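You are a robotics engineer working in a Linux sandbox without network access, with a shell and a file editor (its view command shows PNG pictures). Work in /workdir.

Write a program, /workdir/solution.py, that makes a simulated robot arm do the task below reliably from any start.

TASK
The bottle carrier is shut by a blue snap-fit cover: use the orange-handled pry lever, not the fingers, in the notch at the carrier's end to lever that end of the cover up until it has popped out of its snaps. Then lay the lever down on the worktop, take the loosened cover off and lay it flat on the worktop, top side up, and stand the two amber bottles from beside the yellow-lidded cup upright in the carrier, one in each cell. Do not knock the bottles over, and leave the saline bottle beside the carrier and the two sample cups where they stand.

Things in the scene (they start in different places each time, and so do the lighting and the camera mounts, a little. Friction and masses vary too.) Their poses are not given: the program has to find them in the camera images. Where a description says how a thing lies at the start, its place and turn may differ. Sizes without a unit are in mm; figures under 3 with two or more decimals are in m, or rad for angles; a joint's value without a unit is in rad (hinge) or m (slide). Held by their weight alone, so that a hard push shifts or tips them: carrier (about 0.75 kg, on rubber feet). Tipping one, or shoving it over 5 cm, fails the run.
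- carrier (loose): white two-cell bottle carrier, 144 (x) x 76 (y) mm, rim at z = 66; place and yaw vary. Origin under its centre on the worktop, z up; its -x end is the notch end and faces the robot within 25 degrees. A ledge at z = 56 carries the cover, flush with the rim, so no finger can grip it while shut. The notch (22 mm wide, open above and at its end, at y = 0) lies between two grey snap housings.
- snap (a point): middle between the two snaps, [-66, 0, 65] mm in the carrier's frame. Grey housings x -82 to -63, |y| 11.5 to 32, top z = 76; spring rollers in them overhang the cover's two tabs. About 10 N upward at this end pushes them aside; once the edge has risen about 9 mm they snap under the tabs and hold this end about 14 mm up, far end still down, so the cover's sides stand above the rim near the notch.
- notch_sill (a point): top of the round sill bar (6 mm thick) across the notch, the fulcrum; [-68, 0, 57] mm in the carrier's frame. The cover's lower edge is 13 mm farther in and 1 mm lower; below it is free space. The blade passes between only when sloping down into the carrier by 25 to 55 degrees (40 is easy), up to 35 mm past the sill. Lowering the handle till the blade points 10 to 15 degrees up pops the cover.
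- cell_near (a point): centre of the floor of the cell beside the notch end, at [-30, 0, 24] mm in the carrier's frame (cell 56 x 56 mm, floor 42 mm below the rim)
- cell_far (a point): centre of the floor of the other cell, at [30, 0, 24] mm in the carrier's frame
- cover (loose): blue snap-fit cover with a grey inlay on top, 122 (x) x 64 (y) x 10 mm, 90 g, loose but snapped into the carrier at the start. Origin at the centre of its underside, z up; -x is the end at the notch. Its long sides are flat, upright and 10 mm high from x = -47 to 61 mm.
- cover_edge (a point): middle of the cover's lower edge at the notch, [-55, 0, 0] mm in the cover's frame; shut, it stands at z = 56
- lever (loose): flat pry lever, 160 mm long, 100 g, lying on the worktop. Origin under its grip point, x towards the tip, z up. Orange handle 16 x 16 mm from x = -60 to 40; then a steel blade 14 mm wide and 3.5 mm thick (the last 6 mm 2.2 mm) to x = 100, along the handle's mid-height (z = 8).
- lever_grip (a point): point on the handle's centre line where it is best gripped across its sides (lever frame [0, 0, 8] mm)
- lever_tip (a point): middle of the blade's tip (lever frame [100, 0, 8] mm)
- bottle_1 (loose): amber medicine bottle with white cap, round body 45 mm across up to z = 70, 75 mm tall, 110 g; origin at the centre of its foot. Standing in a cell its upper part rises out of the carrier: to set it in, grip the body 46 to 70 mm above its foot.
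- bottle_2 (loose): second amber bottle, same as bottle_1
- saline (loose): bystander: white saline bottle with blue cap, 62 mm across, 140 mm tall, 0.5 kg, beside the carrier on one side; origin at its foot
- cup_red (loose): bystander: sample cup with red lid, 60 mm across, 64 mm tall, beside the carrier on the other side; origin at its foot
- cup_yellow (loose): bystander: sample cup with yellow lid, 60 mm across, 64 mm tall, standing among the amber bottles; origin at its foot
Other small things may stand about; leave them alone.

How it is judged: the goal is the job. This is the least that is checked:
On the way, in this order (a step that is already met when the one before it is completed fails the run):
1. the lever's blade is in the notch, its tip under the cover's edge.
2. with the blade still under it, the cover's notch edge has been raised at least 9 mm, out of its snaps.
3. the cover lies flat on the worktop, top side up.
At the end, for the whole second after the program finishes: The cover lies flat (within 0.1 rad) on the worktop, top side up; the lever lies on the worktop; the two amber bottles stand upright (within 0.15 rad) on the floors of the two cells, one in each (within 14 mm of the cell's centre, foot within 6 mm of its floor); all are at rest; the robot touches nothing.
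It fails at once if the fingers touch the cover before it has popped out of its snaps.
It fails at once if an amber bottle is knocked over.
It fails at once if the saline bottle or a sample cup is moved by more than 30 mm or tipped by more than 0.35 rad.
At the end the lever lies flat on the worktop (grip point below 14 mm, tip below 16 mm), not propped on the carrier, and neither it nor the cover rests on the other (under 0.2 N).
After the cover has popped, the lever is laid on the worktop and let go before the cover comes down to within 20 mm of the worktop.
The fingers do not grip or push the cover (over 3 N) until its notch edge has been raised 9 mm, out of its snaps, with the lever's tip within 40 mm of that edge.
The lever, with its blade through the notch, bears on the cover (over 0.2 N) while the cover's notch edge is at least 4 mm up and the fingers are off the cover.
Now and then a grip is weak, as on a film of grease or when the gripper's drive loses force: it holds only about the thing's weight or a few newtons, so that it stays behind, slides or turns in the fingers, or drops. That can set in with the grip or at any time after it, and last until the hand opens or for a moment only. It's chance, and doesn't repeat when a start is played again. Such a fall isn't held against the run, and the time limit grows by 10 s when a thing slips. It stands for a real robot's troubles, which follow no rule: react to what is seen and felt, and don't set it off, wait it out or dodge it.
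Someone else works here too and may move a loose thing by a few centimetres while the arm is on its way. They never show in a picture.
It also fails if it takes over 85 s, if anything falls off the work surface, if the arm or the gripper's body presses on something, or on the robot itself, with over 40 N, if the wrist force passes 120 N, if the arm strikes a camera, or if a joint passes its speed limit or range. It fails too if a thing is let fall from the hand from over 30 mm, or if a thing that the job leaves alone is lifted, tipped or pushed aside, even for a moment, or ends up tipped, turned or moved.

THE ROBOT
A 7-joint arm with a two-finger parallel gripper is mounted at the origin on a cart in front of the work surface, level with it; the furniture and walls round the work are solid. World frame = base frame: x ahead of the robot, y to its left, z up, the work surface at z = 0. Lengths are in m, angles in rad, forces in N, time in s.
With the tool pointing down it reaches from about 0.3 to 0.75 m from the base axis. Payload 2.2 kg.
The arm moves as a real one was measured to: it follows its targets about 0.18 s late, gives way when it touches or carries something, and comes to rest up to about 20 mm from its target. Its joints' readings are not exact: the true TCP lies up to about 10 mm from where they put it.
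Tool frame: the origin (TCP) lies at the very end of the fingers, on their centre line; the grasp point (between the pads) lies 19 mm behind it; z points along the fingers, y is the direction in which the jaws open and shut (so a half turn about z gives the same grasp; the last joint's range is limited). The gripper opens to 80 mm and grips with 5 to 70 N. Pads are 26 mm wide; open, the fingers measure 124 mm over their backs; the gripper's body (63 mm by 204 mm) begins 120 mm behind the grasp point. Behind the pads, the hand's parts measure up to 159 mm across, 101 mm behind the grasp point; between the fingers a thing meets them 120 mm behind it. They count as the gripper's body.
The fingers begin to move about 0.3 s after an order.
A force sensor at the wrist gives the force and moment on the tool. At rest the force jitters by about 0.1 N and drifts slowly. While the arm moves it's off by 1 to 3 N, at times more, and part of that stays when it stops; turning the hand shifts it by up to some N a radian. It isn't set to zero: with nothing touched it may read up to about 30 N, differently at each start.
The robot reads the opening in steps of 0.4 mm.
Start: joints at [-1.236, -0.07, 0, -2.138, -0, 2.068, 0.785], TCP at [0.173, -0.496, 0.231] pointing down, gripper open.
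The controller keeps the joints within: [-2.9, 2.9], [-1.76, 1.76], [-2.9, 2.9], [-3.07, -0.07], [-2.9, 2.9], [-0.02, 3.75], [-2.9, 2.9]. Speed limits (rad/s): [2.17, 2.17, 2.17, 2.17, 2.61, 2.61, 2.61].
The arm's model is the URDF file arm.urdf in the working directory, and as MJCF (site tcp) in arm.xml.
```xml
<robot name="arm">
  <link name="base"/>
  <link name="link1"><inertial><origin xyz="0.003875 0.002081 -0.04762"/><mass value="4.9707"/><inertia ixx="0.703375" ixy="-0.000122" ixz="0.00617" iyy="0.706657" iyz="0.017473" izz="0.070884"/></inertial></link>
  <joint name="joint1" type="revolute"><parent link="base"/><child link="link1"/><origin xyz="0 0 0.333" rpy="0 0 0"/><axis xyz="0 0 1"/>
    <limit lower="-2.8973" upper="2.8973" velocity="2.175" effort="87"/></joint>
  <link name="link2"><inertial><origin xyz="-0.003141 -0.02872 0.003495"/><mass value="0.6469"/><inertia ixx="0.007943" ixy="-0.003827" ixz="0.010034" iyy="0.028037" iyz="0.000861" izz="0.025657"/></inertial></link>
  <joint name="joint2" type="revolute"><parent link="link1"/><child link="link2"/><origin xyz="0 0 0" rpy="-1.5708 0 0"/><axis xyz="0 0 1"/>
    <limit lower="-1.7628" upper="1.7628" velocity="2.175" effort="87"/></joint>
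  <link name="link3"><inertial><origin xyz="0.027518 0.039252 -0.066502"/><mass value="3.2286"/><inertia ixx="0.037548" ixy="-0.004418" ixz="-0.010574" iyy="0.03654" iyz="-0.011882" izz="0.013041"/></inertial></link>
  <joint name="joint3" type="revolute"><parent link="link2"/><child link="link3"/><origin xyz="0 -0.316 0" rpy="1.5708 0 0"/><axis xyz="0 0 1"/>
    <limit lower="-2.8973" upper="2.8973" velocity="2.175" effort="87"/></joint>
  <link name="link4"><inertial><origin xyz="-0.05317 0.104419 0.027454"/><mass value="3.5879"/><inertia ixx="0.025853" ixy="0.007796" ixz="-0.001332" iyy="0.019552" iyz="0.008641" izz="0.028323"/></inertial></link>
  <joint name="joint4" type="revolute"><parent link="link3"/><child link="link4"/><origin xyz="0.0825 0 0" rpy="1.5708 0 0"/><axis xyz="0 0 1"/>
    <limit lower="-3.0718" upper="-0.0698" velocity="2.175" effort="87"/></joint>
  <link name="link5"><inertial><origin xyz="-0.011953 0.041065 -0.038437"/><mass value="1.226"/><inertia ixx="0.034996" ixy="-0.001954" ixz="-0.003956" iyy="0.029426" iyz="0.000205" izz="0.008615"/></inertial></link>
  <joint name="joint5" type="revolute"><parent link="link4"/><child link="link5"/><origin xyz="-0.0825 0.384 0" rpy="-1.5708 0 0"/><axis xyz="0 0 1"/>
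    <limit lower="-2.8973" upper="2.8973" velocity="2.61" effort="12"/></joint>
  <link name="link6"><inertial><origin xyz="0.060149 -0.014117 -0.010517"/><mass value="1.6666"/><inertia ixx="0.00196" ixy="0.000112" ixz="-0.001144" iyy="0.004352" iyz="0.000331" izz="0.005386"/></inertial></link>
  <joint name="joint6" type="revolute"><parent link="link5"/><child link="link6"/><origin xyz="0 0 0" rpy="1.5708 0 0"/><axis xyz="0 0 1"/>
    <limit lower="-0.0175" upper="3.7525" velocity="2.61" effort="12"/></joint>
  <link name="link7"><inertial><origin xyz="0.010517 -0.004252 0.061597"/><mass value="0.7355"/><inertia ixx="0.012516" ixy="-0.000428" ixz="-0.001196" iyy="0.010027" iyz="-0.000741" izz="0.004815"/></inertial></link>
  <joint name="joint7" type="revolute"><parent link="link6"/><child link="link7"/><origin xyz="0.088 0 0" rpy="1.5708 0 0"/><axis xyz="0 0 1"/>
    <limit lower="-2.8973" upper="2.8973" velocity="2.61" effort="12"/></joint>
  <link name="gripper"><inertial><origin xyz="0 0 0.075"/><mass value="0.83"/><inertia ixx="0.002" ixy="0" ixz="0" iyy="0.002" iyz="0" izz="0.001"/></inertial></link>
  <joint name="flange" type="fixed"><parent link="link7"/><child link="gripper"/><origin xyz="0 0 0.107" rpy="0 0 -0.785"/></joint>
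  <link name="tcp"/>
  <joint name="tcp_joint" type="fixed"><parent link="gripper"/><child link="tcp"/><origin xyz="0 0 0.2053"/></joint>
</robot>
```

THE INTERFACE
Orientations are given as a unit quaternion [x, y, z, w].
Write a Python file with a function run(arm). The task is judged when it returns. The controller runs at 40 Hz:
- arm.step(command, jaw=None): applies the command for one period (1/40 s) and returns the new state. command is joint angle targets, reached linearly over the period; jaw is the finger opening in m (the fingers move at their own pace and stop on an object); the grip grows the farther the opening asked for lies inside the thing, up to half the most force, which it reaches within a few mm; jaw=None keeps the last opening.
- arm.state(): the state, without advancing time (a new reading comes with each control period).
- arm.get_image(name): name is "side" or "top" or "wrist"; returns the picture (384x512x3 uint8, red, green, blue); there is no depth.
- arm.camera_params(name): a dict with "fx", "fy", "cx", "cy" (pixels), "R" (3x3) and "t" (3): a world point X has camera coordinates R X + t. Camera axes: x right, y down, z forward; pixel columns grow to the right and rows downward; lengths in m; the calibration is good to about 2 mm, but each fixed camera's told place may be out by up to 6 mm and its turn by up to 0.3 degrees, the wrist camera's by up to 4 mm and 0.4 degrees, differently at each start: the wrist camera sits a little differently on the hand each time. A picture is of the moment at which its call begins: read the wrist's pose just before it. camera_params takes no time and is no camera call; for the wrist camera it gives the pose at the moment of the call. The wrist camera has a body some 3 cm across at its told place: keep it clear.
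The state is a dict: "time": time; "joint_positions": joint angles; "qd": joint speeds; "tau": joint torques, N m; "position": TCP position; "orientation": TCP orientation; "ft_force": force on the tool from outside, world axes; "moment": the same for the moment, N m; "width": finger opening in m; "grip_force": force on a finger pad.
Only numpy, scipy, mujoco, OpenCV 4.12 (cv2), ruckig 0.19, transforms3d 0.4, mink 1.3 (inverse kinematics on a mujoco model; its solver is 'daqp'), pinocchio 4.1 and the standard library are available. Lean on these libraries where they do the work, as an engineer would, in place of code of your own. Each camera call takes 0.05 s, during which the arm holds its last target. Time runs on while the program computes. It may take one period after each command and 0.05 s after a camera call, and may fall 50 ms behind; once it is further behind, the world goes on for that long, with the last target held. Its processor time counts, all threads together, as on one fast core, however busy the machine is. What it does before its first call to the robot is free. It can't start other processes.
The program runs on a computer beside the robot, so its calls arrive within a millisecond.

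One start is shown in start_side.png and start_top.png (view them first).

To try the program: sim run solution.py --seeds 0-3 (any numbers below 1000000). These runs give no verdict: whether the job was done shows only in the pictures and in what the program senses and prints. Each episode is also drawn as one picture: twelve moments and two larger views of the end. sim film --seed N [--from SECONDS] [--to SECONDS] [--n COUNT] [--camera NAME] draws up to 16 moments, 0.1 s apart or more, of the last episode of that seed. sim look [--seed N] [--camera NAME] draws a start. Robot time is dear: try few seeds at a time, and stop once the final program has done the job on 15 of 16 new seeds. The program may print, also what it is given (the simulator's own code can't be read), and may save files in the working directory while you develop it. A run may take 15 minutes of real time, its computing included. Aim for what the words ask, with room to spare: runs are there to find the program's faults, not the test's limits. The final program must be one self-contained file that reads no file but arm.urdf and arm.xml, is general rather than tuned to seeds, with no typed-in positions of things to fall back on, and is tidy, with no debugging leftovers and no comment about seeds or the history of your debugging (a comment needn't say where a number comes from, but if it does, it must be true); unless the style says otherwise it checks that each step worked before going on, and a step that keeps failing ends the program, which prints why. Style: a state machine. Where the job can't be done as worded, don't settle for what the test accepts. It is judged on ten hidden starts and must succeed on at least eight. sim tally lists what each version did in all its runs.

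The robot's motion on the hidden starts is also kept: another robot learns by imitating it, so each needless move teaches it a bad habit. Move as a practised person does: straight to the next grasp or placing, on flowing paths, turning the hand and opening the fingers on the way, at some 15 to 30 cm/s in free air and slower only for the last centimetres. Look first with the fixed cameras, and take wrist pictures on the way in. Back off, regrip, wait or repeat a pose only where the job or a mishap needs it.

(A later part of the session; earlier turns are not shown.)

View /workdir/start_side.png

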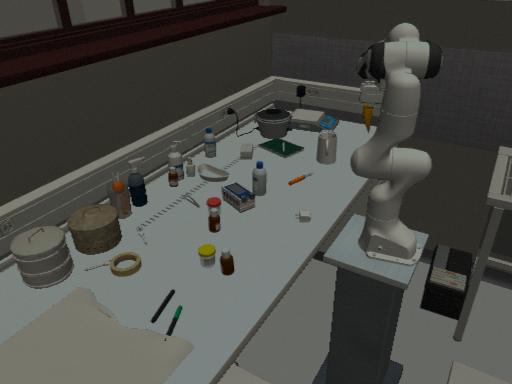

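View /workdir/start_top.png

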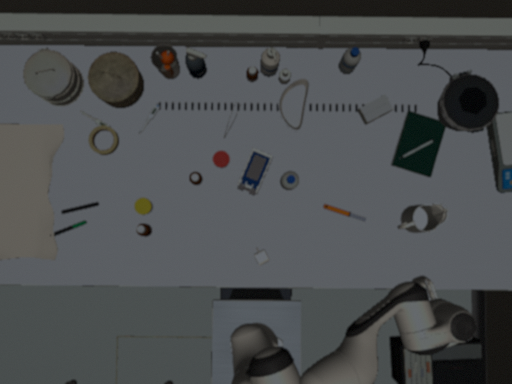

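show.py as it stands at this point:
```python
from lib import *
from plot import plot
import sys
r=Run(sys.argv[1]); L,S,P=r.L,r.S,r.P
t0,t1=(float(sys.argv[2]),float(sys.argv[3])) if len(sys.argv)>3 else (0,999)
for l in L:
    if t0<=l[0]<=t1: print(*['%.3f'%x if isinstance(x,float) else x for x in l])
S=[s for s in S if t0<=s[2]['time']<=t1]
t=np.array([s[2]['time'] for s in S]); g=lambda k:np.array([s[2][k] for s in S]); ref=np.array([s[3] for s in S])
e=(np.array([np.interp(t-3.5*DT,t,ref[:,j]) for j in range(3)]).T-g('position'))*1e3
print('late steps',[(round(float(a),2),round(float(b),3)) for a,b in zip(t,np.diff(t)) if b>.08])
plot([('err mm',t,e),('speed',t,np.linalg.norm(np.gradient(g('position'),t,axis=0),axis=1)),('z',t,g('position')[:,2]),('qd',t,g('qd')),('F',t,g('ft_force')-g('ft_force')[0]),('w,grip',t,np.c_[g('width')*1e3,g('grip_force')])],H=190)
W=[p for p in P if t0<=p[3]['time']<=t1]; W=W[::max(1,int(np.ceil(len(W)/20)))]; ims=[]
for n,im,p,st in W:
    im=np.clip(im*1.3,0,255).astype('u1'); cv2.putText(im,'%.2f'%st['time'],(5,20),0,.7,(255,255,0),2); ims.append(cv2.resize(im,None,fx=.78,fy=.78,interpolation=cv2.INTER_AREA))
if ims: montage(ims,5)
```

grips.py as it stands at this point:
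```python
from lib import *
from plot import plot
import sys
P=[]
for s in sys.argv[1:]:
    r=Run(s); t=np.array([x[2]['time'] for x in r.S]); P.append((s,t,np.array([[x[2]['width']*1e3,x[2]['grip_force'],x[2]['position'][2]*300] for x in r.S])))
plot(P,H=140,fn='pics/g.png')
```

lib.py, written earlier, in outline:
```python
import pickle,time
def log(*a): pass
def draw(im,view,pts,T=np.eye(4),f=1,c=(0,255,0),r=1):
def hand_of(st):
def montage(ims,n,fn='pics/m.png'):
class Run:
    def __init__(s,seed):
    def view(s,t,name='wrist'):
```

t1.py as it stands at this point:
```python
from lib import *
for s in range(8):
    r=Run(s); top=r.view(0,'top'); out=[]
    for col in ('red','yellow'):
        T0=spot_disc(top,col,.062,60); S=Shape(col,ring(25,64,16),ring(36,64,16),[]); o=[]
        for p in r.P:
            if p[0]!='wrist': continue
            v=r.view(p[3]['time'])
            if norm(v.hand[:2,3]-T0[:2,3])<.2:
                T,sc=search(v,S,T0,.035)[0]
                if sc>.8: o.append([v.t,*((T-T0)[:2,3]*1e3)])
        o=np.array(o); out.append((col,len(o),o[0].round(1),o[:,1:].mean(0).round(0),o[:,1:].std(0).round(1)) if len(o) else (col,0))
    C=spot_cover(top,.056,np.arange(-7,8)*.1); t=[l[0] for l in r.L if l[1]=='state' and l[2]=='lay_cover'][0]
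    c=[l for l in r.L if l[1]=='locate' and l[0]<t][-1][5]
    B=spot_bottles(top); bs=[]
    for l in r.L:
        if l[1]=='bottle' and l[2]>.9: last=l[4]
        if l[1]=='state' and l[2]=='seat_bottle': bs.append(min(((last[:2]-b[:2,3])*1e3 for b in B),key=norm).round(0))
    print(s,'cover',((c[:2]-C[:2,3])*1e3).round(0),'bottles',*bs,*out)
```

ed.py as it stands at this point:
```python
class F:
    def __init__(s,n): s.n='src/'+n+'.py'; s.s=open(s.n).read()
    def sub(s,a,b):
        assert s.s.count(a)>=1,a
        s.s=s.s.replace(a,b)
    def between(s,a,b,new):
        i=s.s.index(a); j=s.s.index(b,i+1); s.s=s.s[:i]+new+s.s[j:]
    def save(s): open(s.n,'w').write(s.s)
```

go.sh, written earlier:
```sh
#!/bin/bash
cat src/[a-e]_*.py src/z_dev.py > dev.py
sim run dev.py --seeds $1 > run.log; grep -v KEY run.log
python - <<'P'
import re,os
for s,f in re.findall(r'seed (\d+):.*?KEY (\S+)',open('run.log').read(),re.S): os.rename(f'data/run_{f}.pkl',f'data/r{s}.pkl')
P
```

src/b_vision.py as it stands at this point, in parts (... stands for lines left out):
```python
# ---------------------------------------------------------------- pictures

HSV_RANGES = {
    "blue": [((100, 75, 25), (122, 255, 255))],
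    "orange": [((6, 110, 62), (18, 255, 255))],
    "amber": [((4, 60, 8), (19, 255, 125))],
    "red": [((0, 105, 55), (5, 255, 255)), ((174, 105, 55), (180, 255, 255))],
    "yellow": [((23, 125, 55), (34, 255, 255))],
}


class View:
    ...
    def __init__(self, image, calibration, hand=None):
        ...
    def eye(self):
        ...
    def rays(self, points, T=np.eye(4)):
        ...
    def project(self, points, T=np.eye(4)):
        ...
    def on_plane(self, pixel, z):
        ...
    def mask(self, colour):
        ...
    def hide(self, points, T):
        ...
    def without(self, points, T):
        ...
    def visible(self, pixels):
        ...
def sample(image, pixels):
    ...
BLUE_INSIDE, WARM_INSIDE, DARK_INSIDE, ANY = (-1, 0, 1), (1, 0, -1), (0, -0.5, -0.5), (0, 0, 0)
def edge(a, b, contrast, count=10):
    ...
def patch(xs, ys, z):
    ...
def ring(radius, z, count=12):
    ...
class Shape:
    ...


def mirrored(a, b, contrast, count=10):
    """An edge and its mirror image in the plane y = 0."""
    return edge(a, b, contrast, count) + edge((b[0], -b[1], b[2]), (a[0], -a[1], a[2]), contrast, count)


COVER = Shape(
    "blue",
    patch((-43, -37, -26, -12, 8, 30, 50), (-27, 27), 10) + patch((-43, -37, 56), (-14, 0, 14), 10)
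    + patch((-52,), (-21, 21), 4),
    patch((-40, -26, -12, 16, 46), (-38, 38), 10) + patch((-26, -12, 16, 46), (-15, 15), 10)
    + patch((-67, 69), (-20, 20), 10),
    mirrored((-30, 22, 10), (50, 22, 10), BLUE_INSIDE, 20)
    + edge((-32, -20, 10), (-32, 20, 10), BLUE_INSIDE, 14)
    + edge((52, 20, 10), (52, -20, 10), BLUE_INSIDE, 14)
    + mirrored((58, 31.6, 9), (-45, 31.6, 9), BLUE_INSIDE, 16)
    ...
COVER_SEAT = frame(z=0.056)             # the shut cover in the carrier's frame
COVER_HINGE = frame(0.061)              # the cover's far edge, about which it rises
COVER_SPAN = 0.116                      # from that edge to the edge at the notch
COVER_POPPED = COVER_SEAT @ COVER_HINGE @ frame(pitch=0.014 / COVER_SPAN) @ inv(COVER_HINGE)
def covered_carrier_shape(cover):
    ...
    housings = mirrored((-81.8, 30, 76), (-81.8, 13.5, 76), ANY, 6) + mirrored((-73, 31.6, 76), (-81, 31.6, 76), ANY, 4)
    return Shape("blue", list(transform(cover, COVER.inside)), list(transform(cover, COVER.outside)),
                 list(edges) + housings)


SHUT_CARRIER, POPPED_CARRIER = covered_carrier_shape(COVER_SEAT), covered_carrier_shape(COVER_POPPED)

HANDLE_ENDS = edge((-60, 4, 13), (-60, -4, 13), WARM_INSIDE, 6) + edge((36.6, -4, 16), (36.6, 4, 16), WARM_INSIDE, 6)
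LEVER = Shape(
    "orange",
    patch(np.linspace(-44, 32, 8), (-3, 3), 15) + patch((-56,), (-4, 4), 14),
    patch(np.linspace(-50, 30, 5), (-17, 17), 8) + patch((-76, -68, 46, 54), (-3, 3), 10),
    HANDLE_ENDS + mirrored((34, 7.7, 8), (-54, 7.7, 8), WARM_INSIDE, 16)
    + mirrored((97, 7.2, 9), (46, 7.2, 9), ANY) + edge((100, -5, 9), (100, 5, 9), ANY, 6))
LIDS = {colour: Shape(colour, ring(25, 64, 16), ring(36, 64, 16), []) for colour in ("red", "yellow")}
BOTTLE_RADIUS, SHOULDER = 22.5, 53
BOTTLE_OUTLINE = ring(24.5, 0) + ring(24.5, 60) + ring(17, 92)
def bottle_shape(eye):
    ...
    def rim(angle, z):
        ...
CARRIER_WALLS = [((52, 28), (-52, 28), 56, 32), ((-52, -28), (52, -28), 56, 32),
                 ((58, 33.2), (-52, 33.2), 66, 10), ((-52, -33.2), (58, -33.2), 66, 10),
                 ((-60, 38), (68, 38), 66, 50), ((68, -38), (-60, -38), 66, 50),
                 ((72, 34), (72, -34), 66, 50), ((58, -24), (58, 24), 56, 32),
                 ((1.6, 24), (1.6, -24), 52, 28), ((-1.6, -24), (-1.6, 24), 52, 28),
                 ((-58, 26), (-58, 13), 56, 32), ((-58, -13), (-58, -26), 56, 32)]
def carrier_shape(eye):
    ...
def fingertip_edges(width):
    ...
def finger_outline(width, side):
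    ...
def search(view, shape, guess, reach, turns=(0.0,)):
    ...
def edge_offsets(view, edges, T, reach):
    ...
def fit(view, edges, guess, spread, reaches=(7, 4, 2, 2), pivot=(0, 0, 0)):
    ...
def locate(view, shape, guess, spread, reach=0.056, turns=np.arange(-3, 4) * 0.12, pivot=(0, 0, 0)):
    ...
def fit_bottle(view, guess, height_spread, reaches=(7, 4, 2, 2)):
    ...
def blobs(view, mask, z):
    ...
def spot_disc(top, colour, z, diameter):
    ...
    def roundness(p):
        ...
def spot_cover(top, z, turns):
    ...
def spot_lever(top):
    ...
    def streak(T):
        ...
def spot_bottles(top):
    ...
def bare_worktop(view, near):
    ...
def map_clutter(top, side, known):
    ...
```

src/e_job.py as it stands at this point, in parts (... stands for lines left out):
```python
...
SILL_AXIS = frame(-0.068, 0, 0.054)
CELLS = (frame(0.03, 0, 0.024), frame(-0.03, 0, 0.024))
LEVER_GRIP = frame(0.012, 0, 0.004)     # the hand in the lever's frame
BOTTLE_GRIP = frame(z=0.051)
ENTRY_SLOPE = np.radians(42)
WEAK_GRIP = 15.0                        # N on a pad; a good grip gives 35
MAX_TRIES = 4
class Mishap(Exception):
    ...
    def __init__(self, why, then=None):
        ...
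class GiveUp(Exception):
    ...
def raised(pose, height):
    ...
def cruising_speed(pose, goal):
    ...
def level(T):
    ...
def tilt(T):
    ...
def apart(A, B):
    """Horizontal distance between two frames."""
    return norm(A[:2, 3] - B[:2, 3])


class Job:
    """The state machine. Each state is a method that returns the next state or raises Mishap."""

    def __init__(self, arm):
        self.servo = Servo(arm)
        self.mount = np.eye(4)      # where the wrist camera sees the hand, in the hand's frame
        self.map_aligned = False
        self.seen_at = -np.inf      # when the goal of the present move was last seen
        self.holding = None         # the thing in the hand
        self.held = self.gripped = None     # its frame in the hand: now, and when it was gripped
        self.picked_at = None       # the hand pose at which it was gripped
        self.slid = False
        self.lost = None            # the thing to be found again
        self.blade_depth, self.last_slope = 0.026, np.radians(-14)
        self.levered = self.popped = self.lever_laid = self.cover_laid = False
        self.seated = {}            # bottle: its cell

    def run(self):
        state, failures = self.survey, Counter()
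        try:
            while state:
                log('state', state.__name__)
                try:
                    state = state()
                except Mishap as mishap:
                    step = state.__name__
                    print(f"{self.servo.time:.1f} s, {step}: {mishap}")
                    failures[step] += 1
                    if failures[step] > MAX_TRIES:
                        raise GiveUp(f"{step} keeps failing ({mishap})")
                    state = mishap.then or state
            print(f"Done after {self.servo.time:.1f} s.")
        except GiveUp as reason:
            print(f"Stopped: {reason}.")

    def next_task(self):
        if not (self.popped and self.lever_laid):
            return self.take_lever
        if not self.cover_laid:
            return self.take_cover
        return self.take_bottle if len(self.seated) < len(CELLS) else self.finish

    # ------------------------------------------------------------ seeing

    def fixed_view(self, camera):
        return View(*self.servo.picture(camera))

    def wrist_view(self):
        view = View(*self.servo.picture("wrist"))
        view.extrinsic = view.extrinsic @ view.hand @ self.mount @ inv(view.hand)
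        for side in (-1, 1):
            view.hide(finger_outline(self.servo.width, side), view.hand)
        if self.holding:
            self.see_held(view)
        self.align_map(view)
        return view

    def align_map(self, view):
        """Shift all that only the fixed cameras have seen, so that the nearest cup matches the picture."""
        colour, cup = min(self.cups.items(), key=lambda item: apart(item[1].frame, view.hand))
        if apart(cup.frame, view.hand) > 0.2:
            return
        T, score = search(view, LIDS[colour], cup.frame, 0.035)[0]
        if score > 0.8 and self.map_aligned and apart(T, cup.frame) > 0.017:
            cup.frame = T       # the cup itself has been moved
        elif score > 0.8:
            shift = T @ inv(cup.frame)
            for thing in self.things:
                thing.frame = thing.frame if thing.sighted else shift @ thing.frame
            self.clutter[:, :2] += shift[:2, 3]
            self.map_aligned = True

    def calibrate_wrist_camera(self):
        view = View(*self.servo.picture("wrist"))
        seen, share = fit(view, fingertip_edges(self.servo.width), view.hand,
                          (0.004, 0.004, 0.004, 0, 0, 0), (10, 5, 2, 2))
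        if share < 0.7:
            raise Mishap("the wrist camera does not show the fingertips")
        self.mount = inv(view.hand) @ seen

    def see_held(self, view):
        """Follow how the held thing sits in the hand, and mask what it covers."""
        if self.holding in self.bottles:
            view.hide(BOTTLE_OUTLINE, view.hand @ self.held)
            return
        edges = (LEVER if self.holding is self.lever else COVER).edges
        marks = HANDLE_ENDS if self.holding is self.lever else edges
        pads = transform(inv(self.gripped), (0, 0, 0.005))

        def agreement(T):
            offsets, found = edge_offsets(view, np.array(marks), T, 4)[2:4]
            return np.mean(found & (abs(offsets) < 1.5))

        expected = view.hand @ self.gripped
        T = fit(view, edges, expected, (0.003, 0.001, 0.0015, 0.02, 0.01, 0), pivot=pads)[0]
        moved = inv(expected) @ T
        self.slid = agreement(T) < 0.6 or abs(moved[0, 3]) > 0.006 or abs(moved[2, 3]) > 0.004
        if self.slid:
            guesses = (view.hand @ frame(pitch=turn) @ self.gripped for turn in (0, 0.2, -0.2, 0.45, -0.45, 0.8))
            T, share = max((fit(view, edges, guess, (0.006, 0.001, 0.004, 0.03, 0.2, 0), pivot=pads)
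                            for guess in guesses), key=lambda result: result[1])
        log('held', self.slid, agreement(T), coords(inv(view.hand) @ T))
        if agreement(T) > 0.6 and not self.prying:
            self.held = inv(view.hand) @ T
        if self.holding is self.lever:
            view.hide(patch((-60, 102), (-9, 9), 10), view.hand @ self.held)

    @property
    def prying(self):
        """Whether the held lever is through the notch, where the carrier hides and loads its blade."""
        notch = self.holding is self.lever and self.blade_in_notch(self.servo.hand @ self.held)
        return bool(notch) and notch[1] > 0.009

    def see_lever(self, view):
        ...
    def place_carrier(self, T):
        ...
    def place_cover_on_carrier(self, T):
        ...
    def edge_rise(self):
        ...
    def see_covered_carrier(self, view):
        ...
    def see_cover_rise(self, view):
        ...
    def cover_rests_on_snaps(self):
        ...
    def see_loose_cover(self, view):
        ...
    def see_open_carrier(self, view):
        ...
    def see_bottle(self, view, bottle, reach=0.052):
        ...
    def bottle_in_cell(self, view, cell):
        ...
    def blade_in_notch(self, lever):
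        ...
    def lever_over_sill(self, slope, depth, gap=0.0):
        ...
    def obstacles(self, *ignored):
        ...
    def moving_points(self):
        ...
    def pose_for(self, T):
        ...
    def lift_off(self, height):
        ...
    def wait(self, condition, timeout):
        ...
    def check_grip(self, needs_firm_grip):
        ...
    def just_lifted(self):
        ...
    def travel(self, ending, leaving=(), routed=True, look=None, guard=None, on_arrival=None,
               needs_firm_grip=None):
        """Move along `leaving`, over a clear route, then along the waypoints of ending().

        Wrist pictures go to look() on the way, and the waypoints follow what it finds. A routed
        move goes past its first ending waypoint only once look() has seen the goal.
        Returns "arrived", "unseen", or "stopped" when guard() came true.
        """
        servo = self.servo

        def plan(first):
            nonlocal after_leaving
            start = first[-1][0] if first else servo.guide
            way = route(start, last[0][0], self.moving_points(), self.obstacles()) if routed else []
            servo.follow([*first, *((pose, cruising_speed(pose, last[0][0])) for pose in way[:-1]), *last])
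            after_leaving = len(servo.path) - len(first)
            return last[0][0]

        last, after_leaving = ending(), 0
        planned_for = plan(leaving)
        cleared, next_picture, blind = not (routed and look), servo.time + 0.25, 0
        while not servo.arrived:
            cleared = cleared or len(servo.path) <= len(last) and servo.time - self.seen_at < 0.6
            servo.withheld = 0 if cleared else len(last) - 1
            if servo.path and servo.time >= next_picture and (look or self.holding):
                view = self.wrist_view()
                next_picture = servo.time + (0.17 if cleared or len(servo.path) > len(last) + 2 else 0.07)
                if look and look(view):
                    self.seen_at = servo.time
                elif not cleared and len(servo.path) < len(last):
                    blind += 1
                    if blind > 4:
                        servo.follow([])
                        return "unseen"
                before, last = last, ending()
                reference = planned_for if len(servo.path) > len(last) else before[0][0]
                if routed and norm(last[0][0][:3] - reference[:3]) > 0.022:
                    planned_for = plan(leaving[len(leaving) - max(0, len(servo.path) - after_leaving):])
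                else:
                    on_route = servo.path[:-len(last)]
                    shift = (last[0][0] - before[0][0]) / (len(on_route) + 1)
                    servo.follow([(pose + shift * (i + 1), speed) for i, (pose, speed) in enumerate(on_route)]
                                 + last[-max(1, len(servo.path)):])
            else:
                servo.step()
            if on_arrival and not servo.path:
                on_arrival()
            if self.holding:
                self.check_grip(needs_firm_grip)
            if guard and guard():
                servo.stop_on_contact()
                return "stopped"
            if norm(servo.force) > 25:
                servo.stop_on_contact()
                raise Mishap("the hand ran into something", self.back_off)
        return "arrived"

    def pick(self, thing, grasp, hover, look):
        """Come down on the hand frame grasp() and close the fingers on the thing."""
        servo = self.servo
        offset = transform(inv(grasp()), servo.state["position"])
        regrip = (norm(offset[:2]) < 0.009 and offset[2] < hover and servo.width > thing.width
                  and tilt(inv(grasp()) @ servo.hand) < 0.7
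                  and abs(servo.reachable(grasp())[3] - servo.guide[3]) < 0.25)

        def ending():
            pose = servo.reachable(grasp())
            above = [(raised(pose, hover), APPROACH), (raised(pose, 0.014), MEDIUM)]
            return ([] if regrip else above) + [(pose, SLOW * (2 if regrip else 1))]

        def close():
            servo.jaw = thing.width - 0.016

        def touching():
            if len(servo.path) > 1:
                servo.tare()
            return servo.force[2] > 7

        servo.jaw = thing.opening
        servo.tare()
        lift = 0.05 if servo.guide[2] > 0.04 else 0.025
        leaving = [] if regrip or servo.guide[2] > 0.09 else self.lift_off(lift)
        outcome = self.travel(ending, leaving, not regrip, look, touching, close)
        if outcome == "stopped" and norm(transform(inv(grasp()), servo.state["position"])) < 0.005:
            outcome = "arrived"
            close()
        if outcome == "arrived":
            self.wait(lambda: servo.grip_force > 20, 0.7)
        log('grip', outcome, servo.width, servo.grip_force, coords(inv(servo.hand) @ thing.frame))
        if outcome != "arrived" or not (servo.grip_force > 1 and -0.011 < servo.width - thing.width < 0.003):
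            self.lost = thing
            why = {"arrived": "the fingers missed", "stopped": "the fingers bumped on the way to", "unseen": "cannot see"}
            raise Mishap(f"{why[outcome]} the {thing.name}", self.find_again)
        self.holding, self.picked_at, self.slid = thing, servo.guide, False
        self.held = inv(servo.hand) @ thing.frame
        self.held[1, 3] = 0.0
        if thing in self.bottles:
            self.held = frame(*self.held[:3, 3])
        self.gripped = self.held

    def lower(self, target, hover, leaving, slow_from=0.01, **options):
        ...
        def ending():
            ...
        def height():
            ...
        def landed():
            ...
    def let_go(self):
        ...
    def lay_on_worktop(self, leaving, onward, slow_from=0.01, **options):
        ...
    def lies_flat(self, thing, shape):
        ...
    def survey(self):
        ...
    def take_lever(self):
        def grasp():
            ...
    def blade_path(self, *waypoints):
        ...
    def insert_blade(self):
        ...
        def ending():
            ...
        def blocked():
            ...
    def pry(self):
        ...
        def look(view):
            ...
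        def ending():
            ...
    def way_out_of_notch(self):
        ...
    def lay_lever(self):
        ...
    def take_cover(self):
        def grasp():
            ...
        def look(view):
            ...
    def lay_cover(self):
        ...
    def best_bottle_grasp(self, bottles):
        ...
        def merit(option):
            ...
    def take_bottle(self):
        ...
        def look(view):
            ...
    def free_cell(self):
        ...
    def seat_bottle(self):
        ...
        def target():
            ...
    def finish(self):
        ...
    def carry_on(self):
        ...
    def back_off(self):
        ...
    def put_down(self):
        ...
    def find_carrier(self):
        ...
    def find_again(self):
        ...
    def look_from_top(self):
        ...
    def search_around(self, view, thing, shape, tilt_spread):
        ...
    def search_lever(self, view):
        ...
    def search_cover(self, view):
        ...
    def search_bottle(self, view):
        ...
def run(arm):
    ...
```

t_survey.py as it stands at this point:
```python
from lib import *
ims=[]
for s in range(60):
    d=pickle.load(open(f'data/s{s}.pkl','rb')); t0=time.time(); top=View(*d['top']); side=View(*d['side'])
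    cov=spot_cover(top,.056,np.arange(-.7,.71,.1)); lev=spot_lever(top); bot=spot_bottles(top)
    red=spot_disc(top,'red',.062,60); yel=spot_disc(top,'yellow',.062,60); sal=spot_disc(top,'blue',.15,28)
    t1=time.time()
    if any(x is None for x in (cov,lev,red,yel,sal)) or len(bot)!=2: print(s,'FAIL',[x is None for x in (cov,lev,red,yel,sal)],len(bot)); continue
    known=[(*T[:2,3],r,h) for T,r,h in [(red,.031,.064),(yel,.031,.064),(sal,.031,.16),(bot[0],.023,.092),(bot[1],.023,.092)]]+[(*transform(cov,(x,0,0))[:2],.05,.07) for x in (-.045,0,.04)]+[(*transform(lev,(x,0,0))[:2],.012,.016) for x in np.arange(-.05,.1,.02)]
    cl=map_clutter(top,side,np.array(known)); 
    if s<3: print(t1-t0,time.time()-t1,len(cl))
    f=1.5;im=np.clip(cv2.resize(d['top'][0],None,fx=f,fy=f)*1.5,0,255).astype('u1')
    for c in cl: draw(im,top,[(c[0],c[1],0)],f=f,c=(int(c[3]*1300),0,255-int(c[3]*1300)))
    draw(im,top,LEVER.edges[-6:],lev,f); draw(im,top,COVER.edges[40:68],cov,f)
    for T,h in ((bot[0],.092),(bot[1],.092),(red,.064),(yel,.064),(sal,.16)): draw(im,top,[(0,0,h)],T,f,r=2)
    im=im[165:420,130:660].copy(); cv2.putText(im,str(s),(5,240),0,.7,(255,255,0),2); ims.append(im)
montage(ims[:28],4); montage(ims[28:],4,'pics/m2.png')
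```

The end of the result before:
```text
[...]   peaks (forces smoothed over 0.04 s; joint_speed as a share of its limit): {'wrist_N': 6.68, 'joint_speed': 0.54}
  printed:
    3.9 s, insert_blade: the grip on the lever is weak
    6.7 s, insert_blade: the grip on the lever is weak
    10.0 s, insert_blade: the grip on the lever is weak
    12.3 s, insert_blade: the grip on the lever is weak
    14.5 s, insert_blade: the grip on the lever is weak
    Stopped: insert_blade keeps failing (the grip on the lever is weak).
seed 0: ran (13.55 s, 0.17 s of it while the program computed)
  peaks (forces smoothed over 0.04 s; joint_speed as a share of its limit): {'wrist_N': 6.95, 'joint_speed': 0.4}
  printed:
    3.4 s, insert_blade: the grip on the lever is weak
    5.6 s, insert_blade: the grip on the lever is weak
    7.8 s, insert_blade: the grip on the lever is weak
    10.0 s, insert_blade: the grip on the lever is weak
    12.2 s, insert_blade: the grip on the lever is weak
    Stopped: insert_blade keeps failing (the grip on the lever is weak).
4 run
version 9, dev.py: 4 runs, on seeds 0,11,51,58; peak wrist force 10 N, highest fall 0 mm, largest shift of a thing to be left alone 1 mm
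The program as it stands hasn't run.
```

```bash
cd /workdir; for s in 0 51 58; do python show.py $s | grep -E "held|grip" | head -14; echo; done; python show.py 11 13 18; python grips.py 58 11 51 0
cat > t1.py <<'E'
from lib import *
ims=[]
for s,t in ((0,3.35),(51,3.85),(58,3.55),(11,4.5)):
    r=Run(s); v=r.view(t); g=[l for l in r.L if l[1]=='grip'][0][5]; T=v.hand@frame(g[0],0,*g[2:]); o=edge_offsets(v,np.array(LEVER.edges),T,4); print(o[2][:12].round(1),o[3][:12]*1,o[4][:12]*1,o[2][-6:].round(1))
    v.im=v.im.copy(); v.im[v.hidden>0,2]+=50
    ims.append(zoom(v,(256,200),f=3.5,size=(400,1100),items=[(LEVER.edges,T)]))
montage(ims,4)
E
python t1.py
```

View /workdir/pics/m.png

View /workdir/pics/g.png

```text
3.050 grip arrived 0.014 35.121 [-0.0111  0.0003 -0.0043  0.0022 -0.0005 -0.    ]
3.375 held True 1.000 [-0.0119 -0.0001 -0.0028  0.002  -0.0328 -0.    ]
3.700 held True 1.000 [-0.0119 -0.0001 -0.0029  0.0022 -0.0322 -0.    ]
5.250 grip arrived 0.014 35.079 [-0.0115 -0.0004 -0.0043  0.003  -0.0005 -0.0009]
5.575 held True 1.000 [-0.0114 -0.0002 -0.0027  0.0048 -0.0327 -0.0009]
5.900 held True 1.000 [-0.0115 -0.0002 -0.0028  0.005  -0.0341 -0.0009]
7.450 grip arrived 0.014 35.036 [-0.0118 -0.0001 -0.0045  0.0039 -0.0005 -0.0008]
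7.775 held True 1.000 [-0.0115 -0.0002 -0.0026  0.0041 -0.0362 -0.0008]
8.100 held True 1.000 [-0.0115 -0.0002 -0.0027  0.0042 -0.0374 -0.0008]
9.650 grip arrived 0.014 35.017 [-0.012  -0.     -0.0045  0.0027 -0.0001 -0.0006]
9.975 held True 1.000 [-0.012  -0.0002 -0.0029  0.0028 -0.0325 -0.0006]
10.300 held True 1.000 [-0.012  -0.0002 -0.0029  0.0041 -0.0328 -0.0006]
11.850 grip arrived 0.014 35.026 [-0.012  -0.0002 -0.0044  0.0027 -0.0003 -0.0005]
12.175 held True 1.000 [-0.0119 -0.0002 -0.0028  0.0046 -0.0347 -0.0005]

3.583 grip arrived 0.014 35.237 [-0.0112 -0.0002 -0.0046  0.0034  0.0001 -0.0004]
3.908 held True 1.000 [-0.0114 -0.     -0.0026  0.0008 -0.0298 -0.0004]
4.258 held True 1.000 [-0.0115 -0.     -0.0027  0.0013 -0.0287 -0.0004]
5.833 grip arrived 0.014 35.246 [-0.0116  0.0004 -0.0041  0.001   0.001  -0.0004]
6.158 held False 0.667 [-0.012   0.     -0.0045 -0.0008 -0.     -0.0004]
6.408 held False 0.667 [-0.012   0.     -0.0045 -0.0005  0.     -0.0004]
6.658 held True 1.000 [-0.0114  0.     -0.0024  0.0006 -0.0313 -0.0004]
6.983 held False 0.667 [-0.0119  0.     -0.0043 -0.0022  0.001  -0.0004]
7.233 held True 1.000 [-0.0116 -0.     -0.0028  0.0005 -0.0277 -0.0003]
7.483 held True 1.000 [-0.0115 -0.0001 -0.0025  0.0006 -0.0315 -0.0004]
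7.733 held True 1.000 [-0.0114 -0.0001 -0.0024  0.0007 -0.0313 -0.0004]
7.983 held True 1.000 [-0.0115 -0.0001 -0.0025  0.0005 -0.0314 -0.0004]
8.233 held True 1.000 [-0.0115 -0.0001 -0.0025  0.0007 -0.031  -0.0004]
9.683 grip arrived 0.014 35.714 [-0.0123 -0.0008 -0.0029 -0.0008 -0.002  -0.0017]

3.400 grip arrived 0.014 33.826 [-0.0129  0.0001 -0.0042 -0.0038  0.001   0.0005]
5.300 grip arrived 0.013 22.636 [-0.0118  0.0003 -0.0045  0.0057 -0.0003  0.    ]
5.625 held False 1.000 [-0.0116  0.0002 -0.0045  0.0041 -0.004   0.    ]
5.875 held False 1.000 [-0.0117  0.0002 -0.0045  0.0044 -0.004   0.    ]
6.125 held False 1.000 [-0.0117  0.0002 -0.0043  0.0053 -0.0039  0.    ]
6.575 held True 1.000 [-0.0104  0.0002 -0.006   0.0059 -0.0854  0.    ]
6.825 held True 1.000 [-0.0105  0.0003 -0.0062  0.0049 -0.0853  0.    ]
7.075 held True 1.000 [-0.0105  0.0002 -0.0061  0.0056 -0.0849  0.    ]
7.325 held True 1.000 [-0.0104  0.0003 -0.006   0.0056 -0.0858  0.    ]
7.575 held True 1.000 [-0.0105  0.0002 -0.0061  0.0056 -0.0852  0.    ]
8.975 grip arrived 0.013 22.683 [-0.0115 -0.0002 -0.0035 -0.0025 -0.0018 -0.0014]
9.300 held False 1.000 [-0.0123  0.0003 -0.0041 -0.0017 -0.0063 -0.0014]
9.550 held False 1.000 [-0.0123  0.0003 -0.004  -0.0017 -0.0069 -0.0014]
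9.800 held False 1.000 [-0.0123  0.0003 -0.0038 -0.0023 -0.0069 -0.0014]

13.225 locate blue 0.000 0.000 [ 0.4993  0.1184  0.0612 -0.3722  0.126  -0.0001]
13.475 locate blue 0.000 0.000 [ 0.4993  0.1184  0.0612 -0.3722  0.126  -0.0001]
13.725 locate blue 0.593 0.900 [ 0.5     0.1165  0.0626 -0.3744  0.126  -0.0004]
13.875 locate blue 0.764 1.000 [ 0.5007  0.1147  0.0636 -0.3774  0.126  -0.0007]
14.025 locate blue 1.000 0.911 [ 0.5015  0.1132  0.0632 -0.3779  0.126  -0.0008]
14.275 locate blue 1.000 1.000 [ 0.5017  0.1118  0.0618 -0.3759  0.113  -0.0005]
14.525 locate blue 1.000 1.000 [ 0.5005  0.1131  0.0602 -0.3749  0.1001 -0.0004]
15.125 grip arrived 0.061 34.999 [ 0.0211  0.0002 -0.0068  0.0009  0.1011  0.0015]
15.125 state lay_cover
15.350 state put_down
16.200 state find_again
16.400 locate blue 0.909 1.000 [ 0.4997  0.1131  0.0607 -0.3738  0.1035  0.0001]
16.400 state take_cover
16.975 grip arrived 0.060 35.215 [ 0.0211  0.     -0.0055  0.001   0.1031  0.0012]
16.975 state lay_cover
17.300 held False 0.875 [ 0.0211 -0.0001 -0.0052  0.0017  0.1045  0.0013]
17.550 held False 0.875 [ 0.0211 -0.0001 -0.0053  0.0007  0.1055  0.0012]
17.800 held False 0.875 [ 0.021  -0.0001 -0.0052  0.0012  0.1056  0.0013]
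late steps []
[ 0.9  1.   1.   1.   1.   1.  -3.2 -3.8 -3.8 -3.7 -3.2 -3.1] [1 1 1 1 1 1 1 1 1 1 1 1] [1 1 1 1 1 1 1 1 1 1 1 1] [-1.8 -1.8 -1.8 -1.8 -1.8 -1.8]
[ 0.9  0.9  0.9  0.9  0.9  0.8 -2.5 -2.8 -2.9 -2.9 -2.9 -2.2] [1 1 1 1 1 1 1 1 1 1 1 1] [1 1 1 1 1 1 1 1 1 1 1 1] [-0.2 -0.2 -0.2 -0.2 -0.1 -0.2]
[-0.8 -4.  -4.  -4.   1.7  1.7  0.5  1.6  4.5 -0.4 -1.3 -3.6] [0 0 0 0 0 0 0 0 0 0 0 0] [1 1 1 1 1 1 1 1 1 1 1 1] [-4.5 -4.5 -4.5 -4.5 -4.5 -4.5]
[ 1.1  1.1  1.2  1.2  1.2  1.2 -1.9 -2.  -2.  -2.  -1.9 -1.8] [1 1 1 1 1 1 1 1 1 1 1 1] [1 1 1 1 1 1 1 1 1 1 1 1] [-0.1 -0.1 -0.1 -0.  -0.  -0. ]
```

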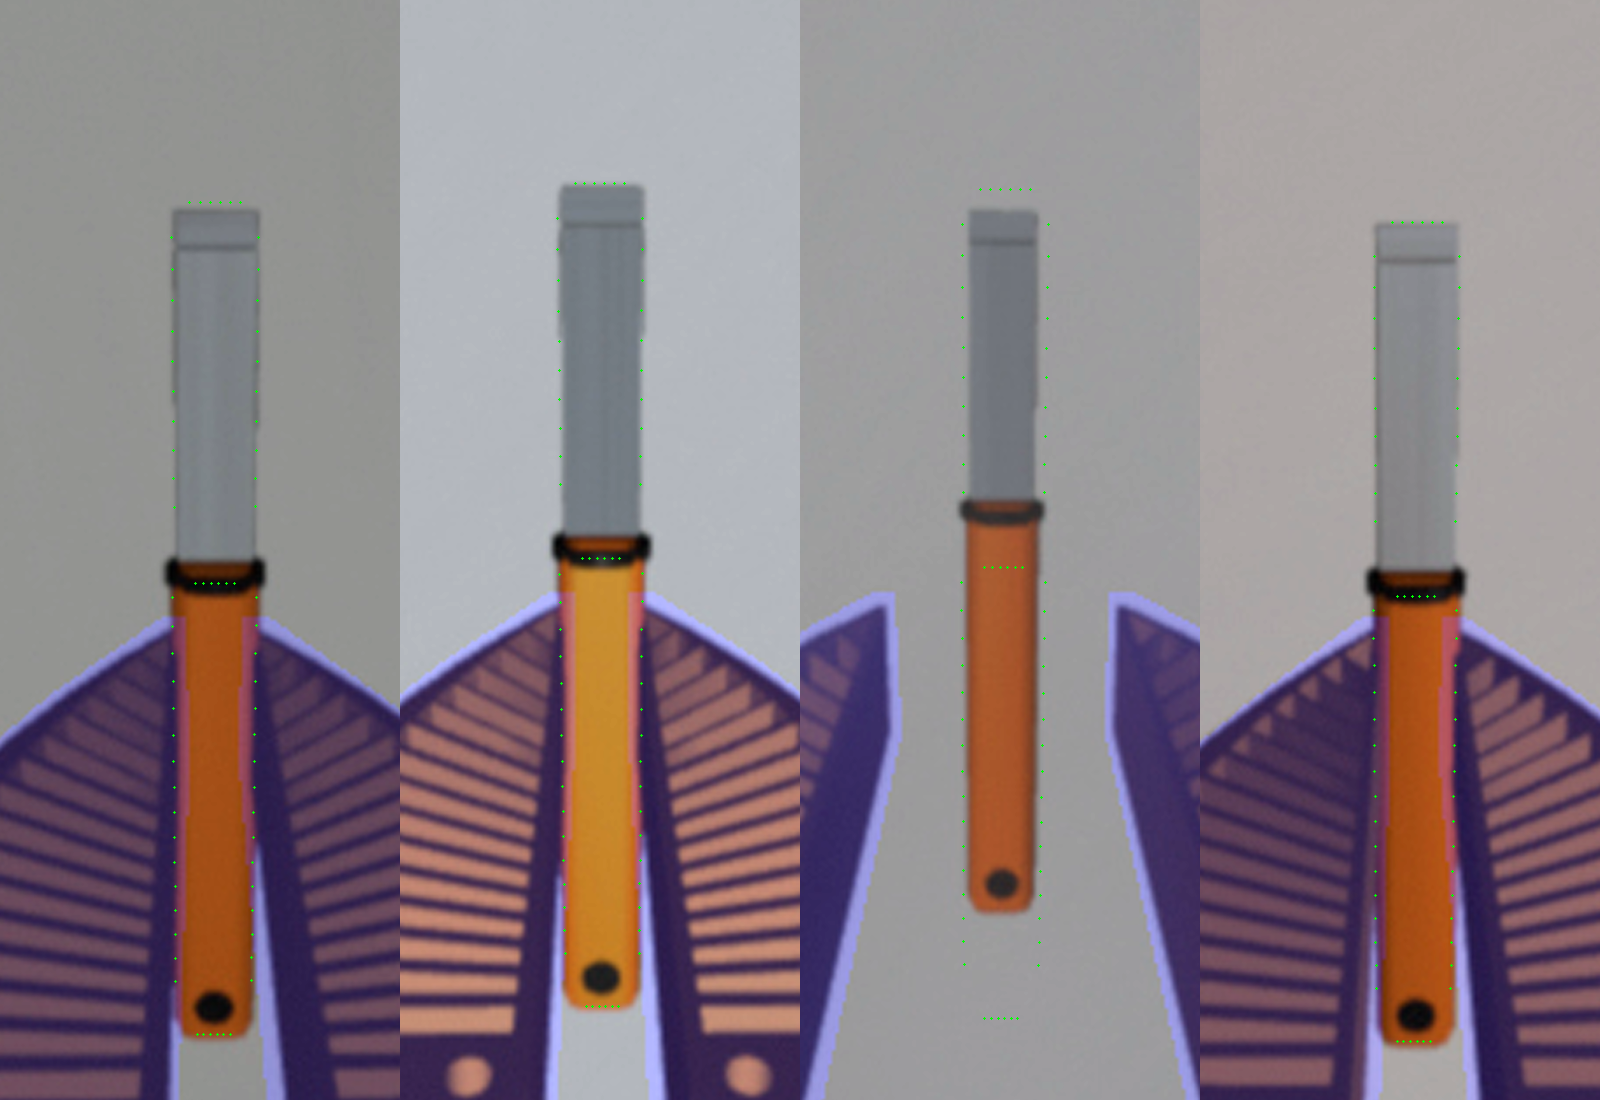

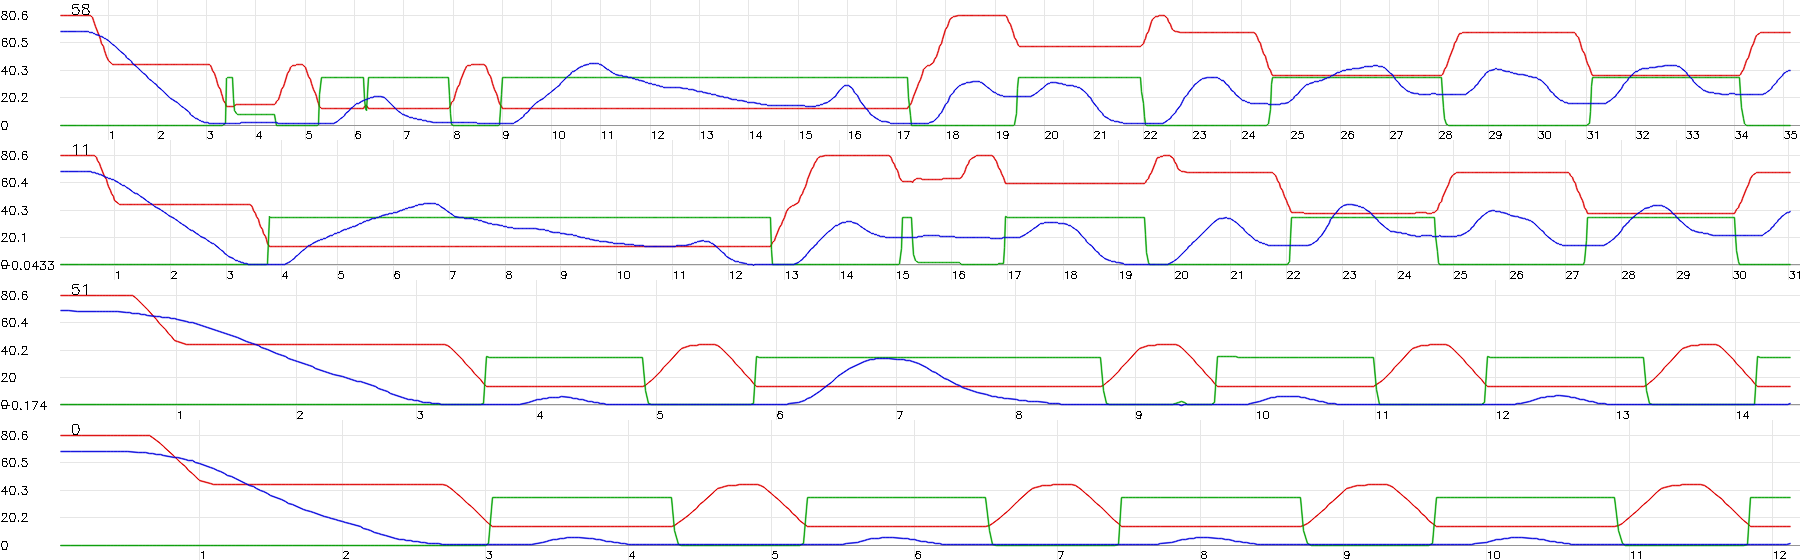

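```bash
cd /workdir; cat > t1.py <<'E'
from lib import *
E=np.array(LEVER.edges); keep=np.r_[0:6,12:len(E)]; rows=[]
for s in [0,1,2,3,4,5,6,7,11,13,15,31,51,58]:
    r=Run(s); tg=[l for l in r.L if l[1]=='grip'][0][0]; out=[]
    for l in r.L:
        if l[1]=='locate' and l[2]=='orange' and l[0]<tg and l[3]>.85:
            v=r.view(l[0]-.05); T,sh=fit(v,E[keep],frame(*l[5]),(.01,.01,.01,.1,0,0)); o=edge_offsets(v,E,T,4); eye=transform(inv(T),v.eye)
            if sh>.9 and o[3][:12].all() and o[3][-6:].all() and abs(eye[1])<.06:
                rows.append([(eye[0]-.0366)/(eye[2]-.016),o[2][6:12].mean()*eye[2]/294*1e3]); out.append((round(eye[2],2),round(T[2,3]*1e3,1),round(l[5][2]*1e3,1)))
    print(s,np.array(out).tolist(),[ (round(l[3]*1e3,1)) for l in r.L if l[1]=='landed'])
rows=np.array(rows); print(rows[rows[:,0].argsort()].round(2).T, np.polyfit(*rows.T,1))
E
python t1.py
```

```text
0 [[0.24, -3.5, -2.9], [0.21, -3.1, -3.1]] []
1 [[0.24, -4.5, -4.1], [0.21, -3.8, -3.8]] [np.float64(-11.5), np.float64(-1.3), np.float64(-0.6), np.float64(0.2)]
2 [[0.24, -4.8, -4.7], [0.21, -3.8, -3.8]] [np.float64(-3.2), np.float64(-1.6), np.float64(1.5), np.float64(-1.9)]
3 [[0.23, -3.3, -3.3]] [np.float64(-3.2), np.float64(-1.1), np.float64(0.9), np.float64(-1.9)]
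4 [[0.23, -3.3, -3.2], [0.2, -2.7, -2.7]] [np.float64(-1.3), np.float64(-0.2), np.float64(2.3), np.float64(-0.1)]
5 [[0.27, -4.9, -4.7], [0.24, -3.0, -3.3]] [np.float64(-2.0), np.float64(-0.9), np.float64(1.9), np.float64(-0.0)]
6 [[0.31, -5.2, 0.0], [0.28, -4.0, -3.9], [0.23, -2.0, -2.2]] [np.float64(-1.0), np.float64(-0.3), np.float64(1.1), np.float64(-1.0)]
7 [[0.27, -5.0, -4.9], [0.21, -1.9, -2.0]] [np.float64(-9.4), np.float64(-1.7), np.float64(1.5), np.float64(0.2)]
11 [[0.24, -3.7, -3.9], [0.21, -4.0, -4.0]] [np.float64(-3.1), np.float64(-2.4), np.float64(0.1), np.float64(-3.5)]
13 [[0.23, -1.7, -1.7]] [np.float64(-1.6), np.float64(-0.2), np.float64(3.6), np.float64(-0.4)]
15 [[0.27, -3.7, -3.6], [0.25, -3.4, -3.8], [0.23, -2.8, -2.6]] [np.float64(-1.5), np.float64(1.2), np.float64(0.7), np.float64(-1.0)]
31 [[0.42, -12.9, 0.0], [0.41, -11.7, 0.0], [0.4, -10.1, 0.0], [0.28, -5.3, -5.1], [0.26, -4.6, -4.6], [0.24, -3.9, -3.9], [0.23, -3.8, -3.8]] [np.float64(-1.9), np.float64(-1.4), np.float64(-0.7), np.float64(-0.5)]
51 [[0.22, -3.8, -3.8]] [np.float64(-1.5)]
58 [[0.31, -3.7, 0.0], [0.28, -2.6, -2.5], [0.23, -0.8, -0.7]] [np.float64(0.4), np.float64(-0.9), np.float64(-0.8), np.float64(2.1), np.float64(-0.0)]
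[[-0.03  0.12  0.14  0.16  0.18  0.21  0.22  0.22  0.22  0.23  0.23  0.24  0.24  0.25  0.26  0.26  0.26  0.26  0.26  0.27  0.27  0.29  0.29  0.3   0.3   0.33  0.34
   0.39  0.44  0.48  0.55  0.63  0.66]
 [-0.25 -0.09 -0.99 -0.81 -0.48 -0.21 -1.16 -1.54 -0.72 -0.82 -1.33 -0.95 -1.34 -0.76 -0.33  0.15 -1.46 -1.06 -1.62 -1.54 -0.74 -0.82 -0.92 -1.5  -0.81 -1.57 -0.67
  -1.52 -1.53 -0.85 -1.99 -2.24 -2.25]] [-2.8808 -0.2265]
```

```bash
cd /workdir; python - <<'E'
from ed import F
f=F('b_vision')
f.sub("edge((-60, 4, 13), (-60, -4, 13), WARM_INSIDE, 6) + edge((36.6, -4, 16), (36.6, 4, 16), WARM_INSIDE, 6)","(edge((-59.2, 4, 13), (-59.2, -4, 13), WARM_INSIDE, 6)\n               + edge((36.4, -4, 18.7), (36.4, 4, 18.7), WARM_INSIDE, 6))")
f.sub('(18, 255, 255))],\n    "amber"','(21, 255, 255))],\n    "amber"')
f.save()
f=F('e_job')
f.between("    def see_held(self","    @property\n    def prying",'''    def see_held(self, view):
        """Notice if the held thing has moved in the hand since its first picture, and mask it."""
        if self.holding in self.bottles:
            view.hide(BOTTLE_OUTLINE, view.hand @ self.held)
            return
        edges = (LEVER if self.holding is self.lever else COVER).edges
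        marks = np.array(HANDLE_ENDS if self.holding is self.lever else edges[40:68])
        pads = transform(inv(self.held), (0, 0, 0.005))
        if self.grip_marks is None:
            T = fit(view, edges, view.hand @ self.held, (0.002, 0.001, 0.001, 0.02, 0.005, 0), pivot=pads)[0]
            self.held = self.gripped = inv(view.hand) @ T
        offsets, found = edge_offsets(view, marks, view.hand @ self.gripped, 5)[2:4]
        if self.grip_marks is None:
            self.grip_marks = np.where(found, offsets, np.nan)
        moved = ~np.isnan(self.grip_marks) & ~(found & (abs(offsets - self.grip_marks) < 2.5))
        self.slid = moved.mean() > 0.4
        if not self.slid:
            self.held = self.gripped
        elif not self.prying:
            guesses = (view.hand @ frame(pitch=turn) @ self.gripped for turn in (0, 0.2, -0.2, 0.45, -0.45, 0.8))
            T, share = max((fit(view, edges, guess, (0.005, 0.001, 0.003, 0.03, 0.2, 0), pivot=pads)
                            for guess in guesses), key=lambda result: result[1])
            if share > 0.7:
                self.held = inv(view.hand) @ T
        log('held', self.slid, float(np.nanmax(abs(offsets - self.grip_marks))), coords(self.held))
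        if self.holding is self.lever:
            view.hide(patch((-60, 102), (-9, 9), 10), view.hand @ self.held)

''')
f.sub("edges[40:68]","INLAY_ENDS")
f.sub("        self.slid = False\n        self.lost","        self.grip_marks = None      # where its ends showed in the wrist picture then\n        self.slid = False\n        self.lost")
f.sub("        self.gripped = self.held\n\n","        self.gripped, self.grip_marks = self.held, None\n\n")
f.sub("not (routed and look), servo.time + 0.25, 0","not (routed and look), servo.time + (0 if self.holding else 0.25), 0")
f.save()
f=F('b_vision')
f.sub("COVER = Shape(","INLAY_ENDS = (edge((-32, -20, 10), (-32, 20, 10), BLUE_INSIDE, 14)\n              + edge((52, 20, 10), (52, -20, 10), BLUE_INSIDE, 14))\nCOVER = Shape(")
f.sub('''    mirrored((-30, 22, 10), (50, 22, 10), BLUE_INSIDE, 20)
    + edge((-32, -20, 10), (-32, 20, 10), BLUE_INSIDE, 14)
    + edge((52, 20, 10), (52, -20, 10), BLUE_INSIDE, 14)
''','''    INLAY_ENDS + mirrored((-30, 22, 10), (50, 22, 10), BLUE_INSIDE, 20)
''')
f.save()
E
python t_survey.py; ./go.sh 58,51,0,12,44,29 | grep -v drawn; sim tally | tail -2
cat > stats.py <<'E'
from lib import *
import sys
for s in sys.argv[1:]:
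    r=Run(s); st=None; H={}
    for l in r.L:
        if l[1]=='state': st=l[2]
        if l[1]=='held': H.setdefault(st,[]).append(l[3])
    print(s,'marks',{k:round(max(v),1) for k,v in H.items()},'rise',[round(float(l[4]),1) for l in r.L if l[1]=='rise'][-4:],'land',[round(float(l[3])*1e3,1) for l in r.L if l[1]=='landed'],'cell',[round(float(l[2]),2) for l in r.L if l[1]=='in cell'],'gap',[round(float(l[3])*1e3) for l in r.L if l[1]=='choice'],'q4 %.2f q7 %.2f'%(min(x[2]['joint_positions'][3] for x in r.S),max(abs(x[2]['joint_positions'][6]) for x in r.S)))
E
python stats.py 58 51 0 12 44 29
```

```text
0.037514448165893555 0.05455970764160156 1739
0.041495561599731445 0.04849839210510254 1638
0.03186297416687012 0.049009084701538086 1643
seed 58: ran (31.06 s, 0.18 s of it while the program computed)
  peaks (forces smoothed over 0.04 s; joint_speed as a share of its limit): {'wrist_N': 9.49, 'joint_speed': 0.76}; upsets: ['lever was moved 17 mm at 1.4 s']
  printed:
    Done after 29.7 s.
seed 51: ran (31.82 s, 0.19 s of it while the program computed)
  peaks (forces smoothed over 0.04 s; joint_speed as a share of its limit): {'wrist_N': 9.89, 'joint_speed': 0.52}
  printed:
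    13.1 s, lay_cover: the grip on the cover is weak
    Done after 30.4 s.
seed 0: ran (31.39 s, 0.19 s of it while the program computed)
  peaks (forces smoothed over 0.04 s; joint_speed as a share of its limit): {'wrist_N': 9.2, 'joint_speed': 0.5}
  printed:
    Done after 30.0 s.
seed 12: ran (30.7 s, 0.2 s of it while the program computed)
  peaks (forces smoothed over 0.04 s; joint_speed as a share of its limit): {'wrist_N': 7.7, 'joint_speed': 0.75}
  printed:
    Done after 29.3 s.
seed 44: ran (32.52 s, 0.19 s of it while the program computed)
  peaks (forces smoothed over 0.04 s; joint_speed as a share of its limit): {'wrist_N': 11.61, 'joint_speed': 0.74}
  printed:
    3.0 s, take_lever: the fingers bumped on the way to the lever
    Done after 31.1 s.
seed 29: ran (37.62 s, 0.22 s of it while the program computed)
  peaks (forces smoothed over 0.04 s; joint_speed as a share of its limit): {'wrist_N': 5.69, 'joint_speed': 0.77}
  printed:
    4.0 s, insert_blade: the grip on the lever is weak
    Done after 36.2 s.
6 run
version 10, dev.py: 6 runs, on seeds 0,12,29,44,51,58; peak wrist force 12 N, highest fall 1 mm, largest shift of a thing to be left alone 2 mm
The program as it stands hasn't run.
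58 marks {'insert_blade': 0.8, 'pry': 0.9, 'lay_lever': 2.1, 'lay_cover': 0.4} rise [2.5, 4.6, 6.3, 13.2] land [-0.1, 0.0, 2.4, 0.2] cell [0.9, 0.88] gap [25, 23] q4 -3.02 q7 2.13
51 marks {'insert_blade': 0.4, 'pry': 0.6, 'lay_lever': 0.5, 'lay_cover': 0.3, 'put_down': 0.6} rise [5.6, 7.4, 8.4, 12.7] land [-2.9, -0.5, 1.9, -1.0] cell [0.91, 0.91] gap [20, 19] q4 -2.75 q7 2.00
0 marks {'insert_blade': 0.5, 'pry': 0.8, 'lay_lever': 0.9, 'lay_cover': 0.2} rise [2.7, 4.7, 6.7, 13.5] land [-2.4, -1.0, 1.5, -1.4] cell [0.9, 0.81] gap [23, 19] q4 -2.94 q7 1.90
12 marks {'insert_blade': 0.9, 'pry': 2.9, 'lay_lever': 2.9, 'lay_cover': 0.3} rise [5.7, 7.5, 9.7, 13.5] land [-1.6, -1.1, 2.5, -1.7] cell [0.91, 0.84] gap [24, 22] q4 -2.85 q7 2.04
44 marks {'insert_blade': 0.8, 'pry': 2.7, 'lay_lever': 2.7, 'lay_cover': 0.6} rise [3.9, 5.9, 10.8, 11.4] land [-0.4, -0.6, -1.4, -2.8] cell [0.85, 0.77] gap [18, 19] q4 -2.58 q7 2.27
29 marks {'insert_blade': 0.9, 'put_down': 0.7, 'pry': 1.1, 'lay_lever': 0.9, 'lay_cover': 0.9} rise [5.5, 7.0, 8.8, 12.7] land [-2.5, -1.2, 0.8, -1.6] cell [0.88, 0.87] gap [24, 15] q4 -2.65 q7 2.77
```

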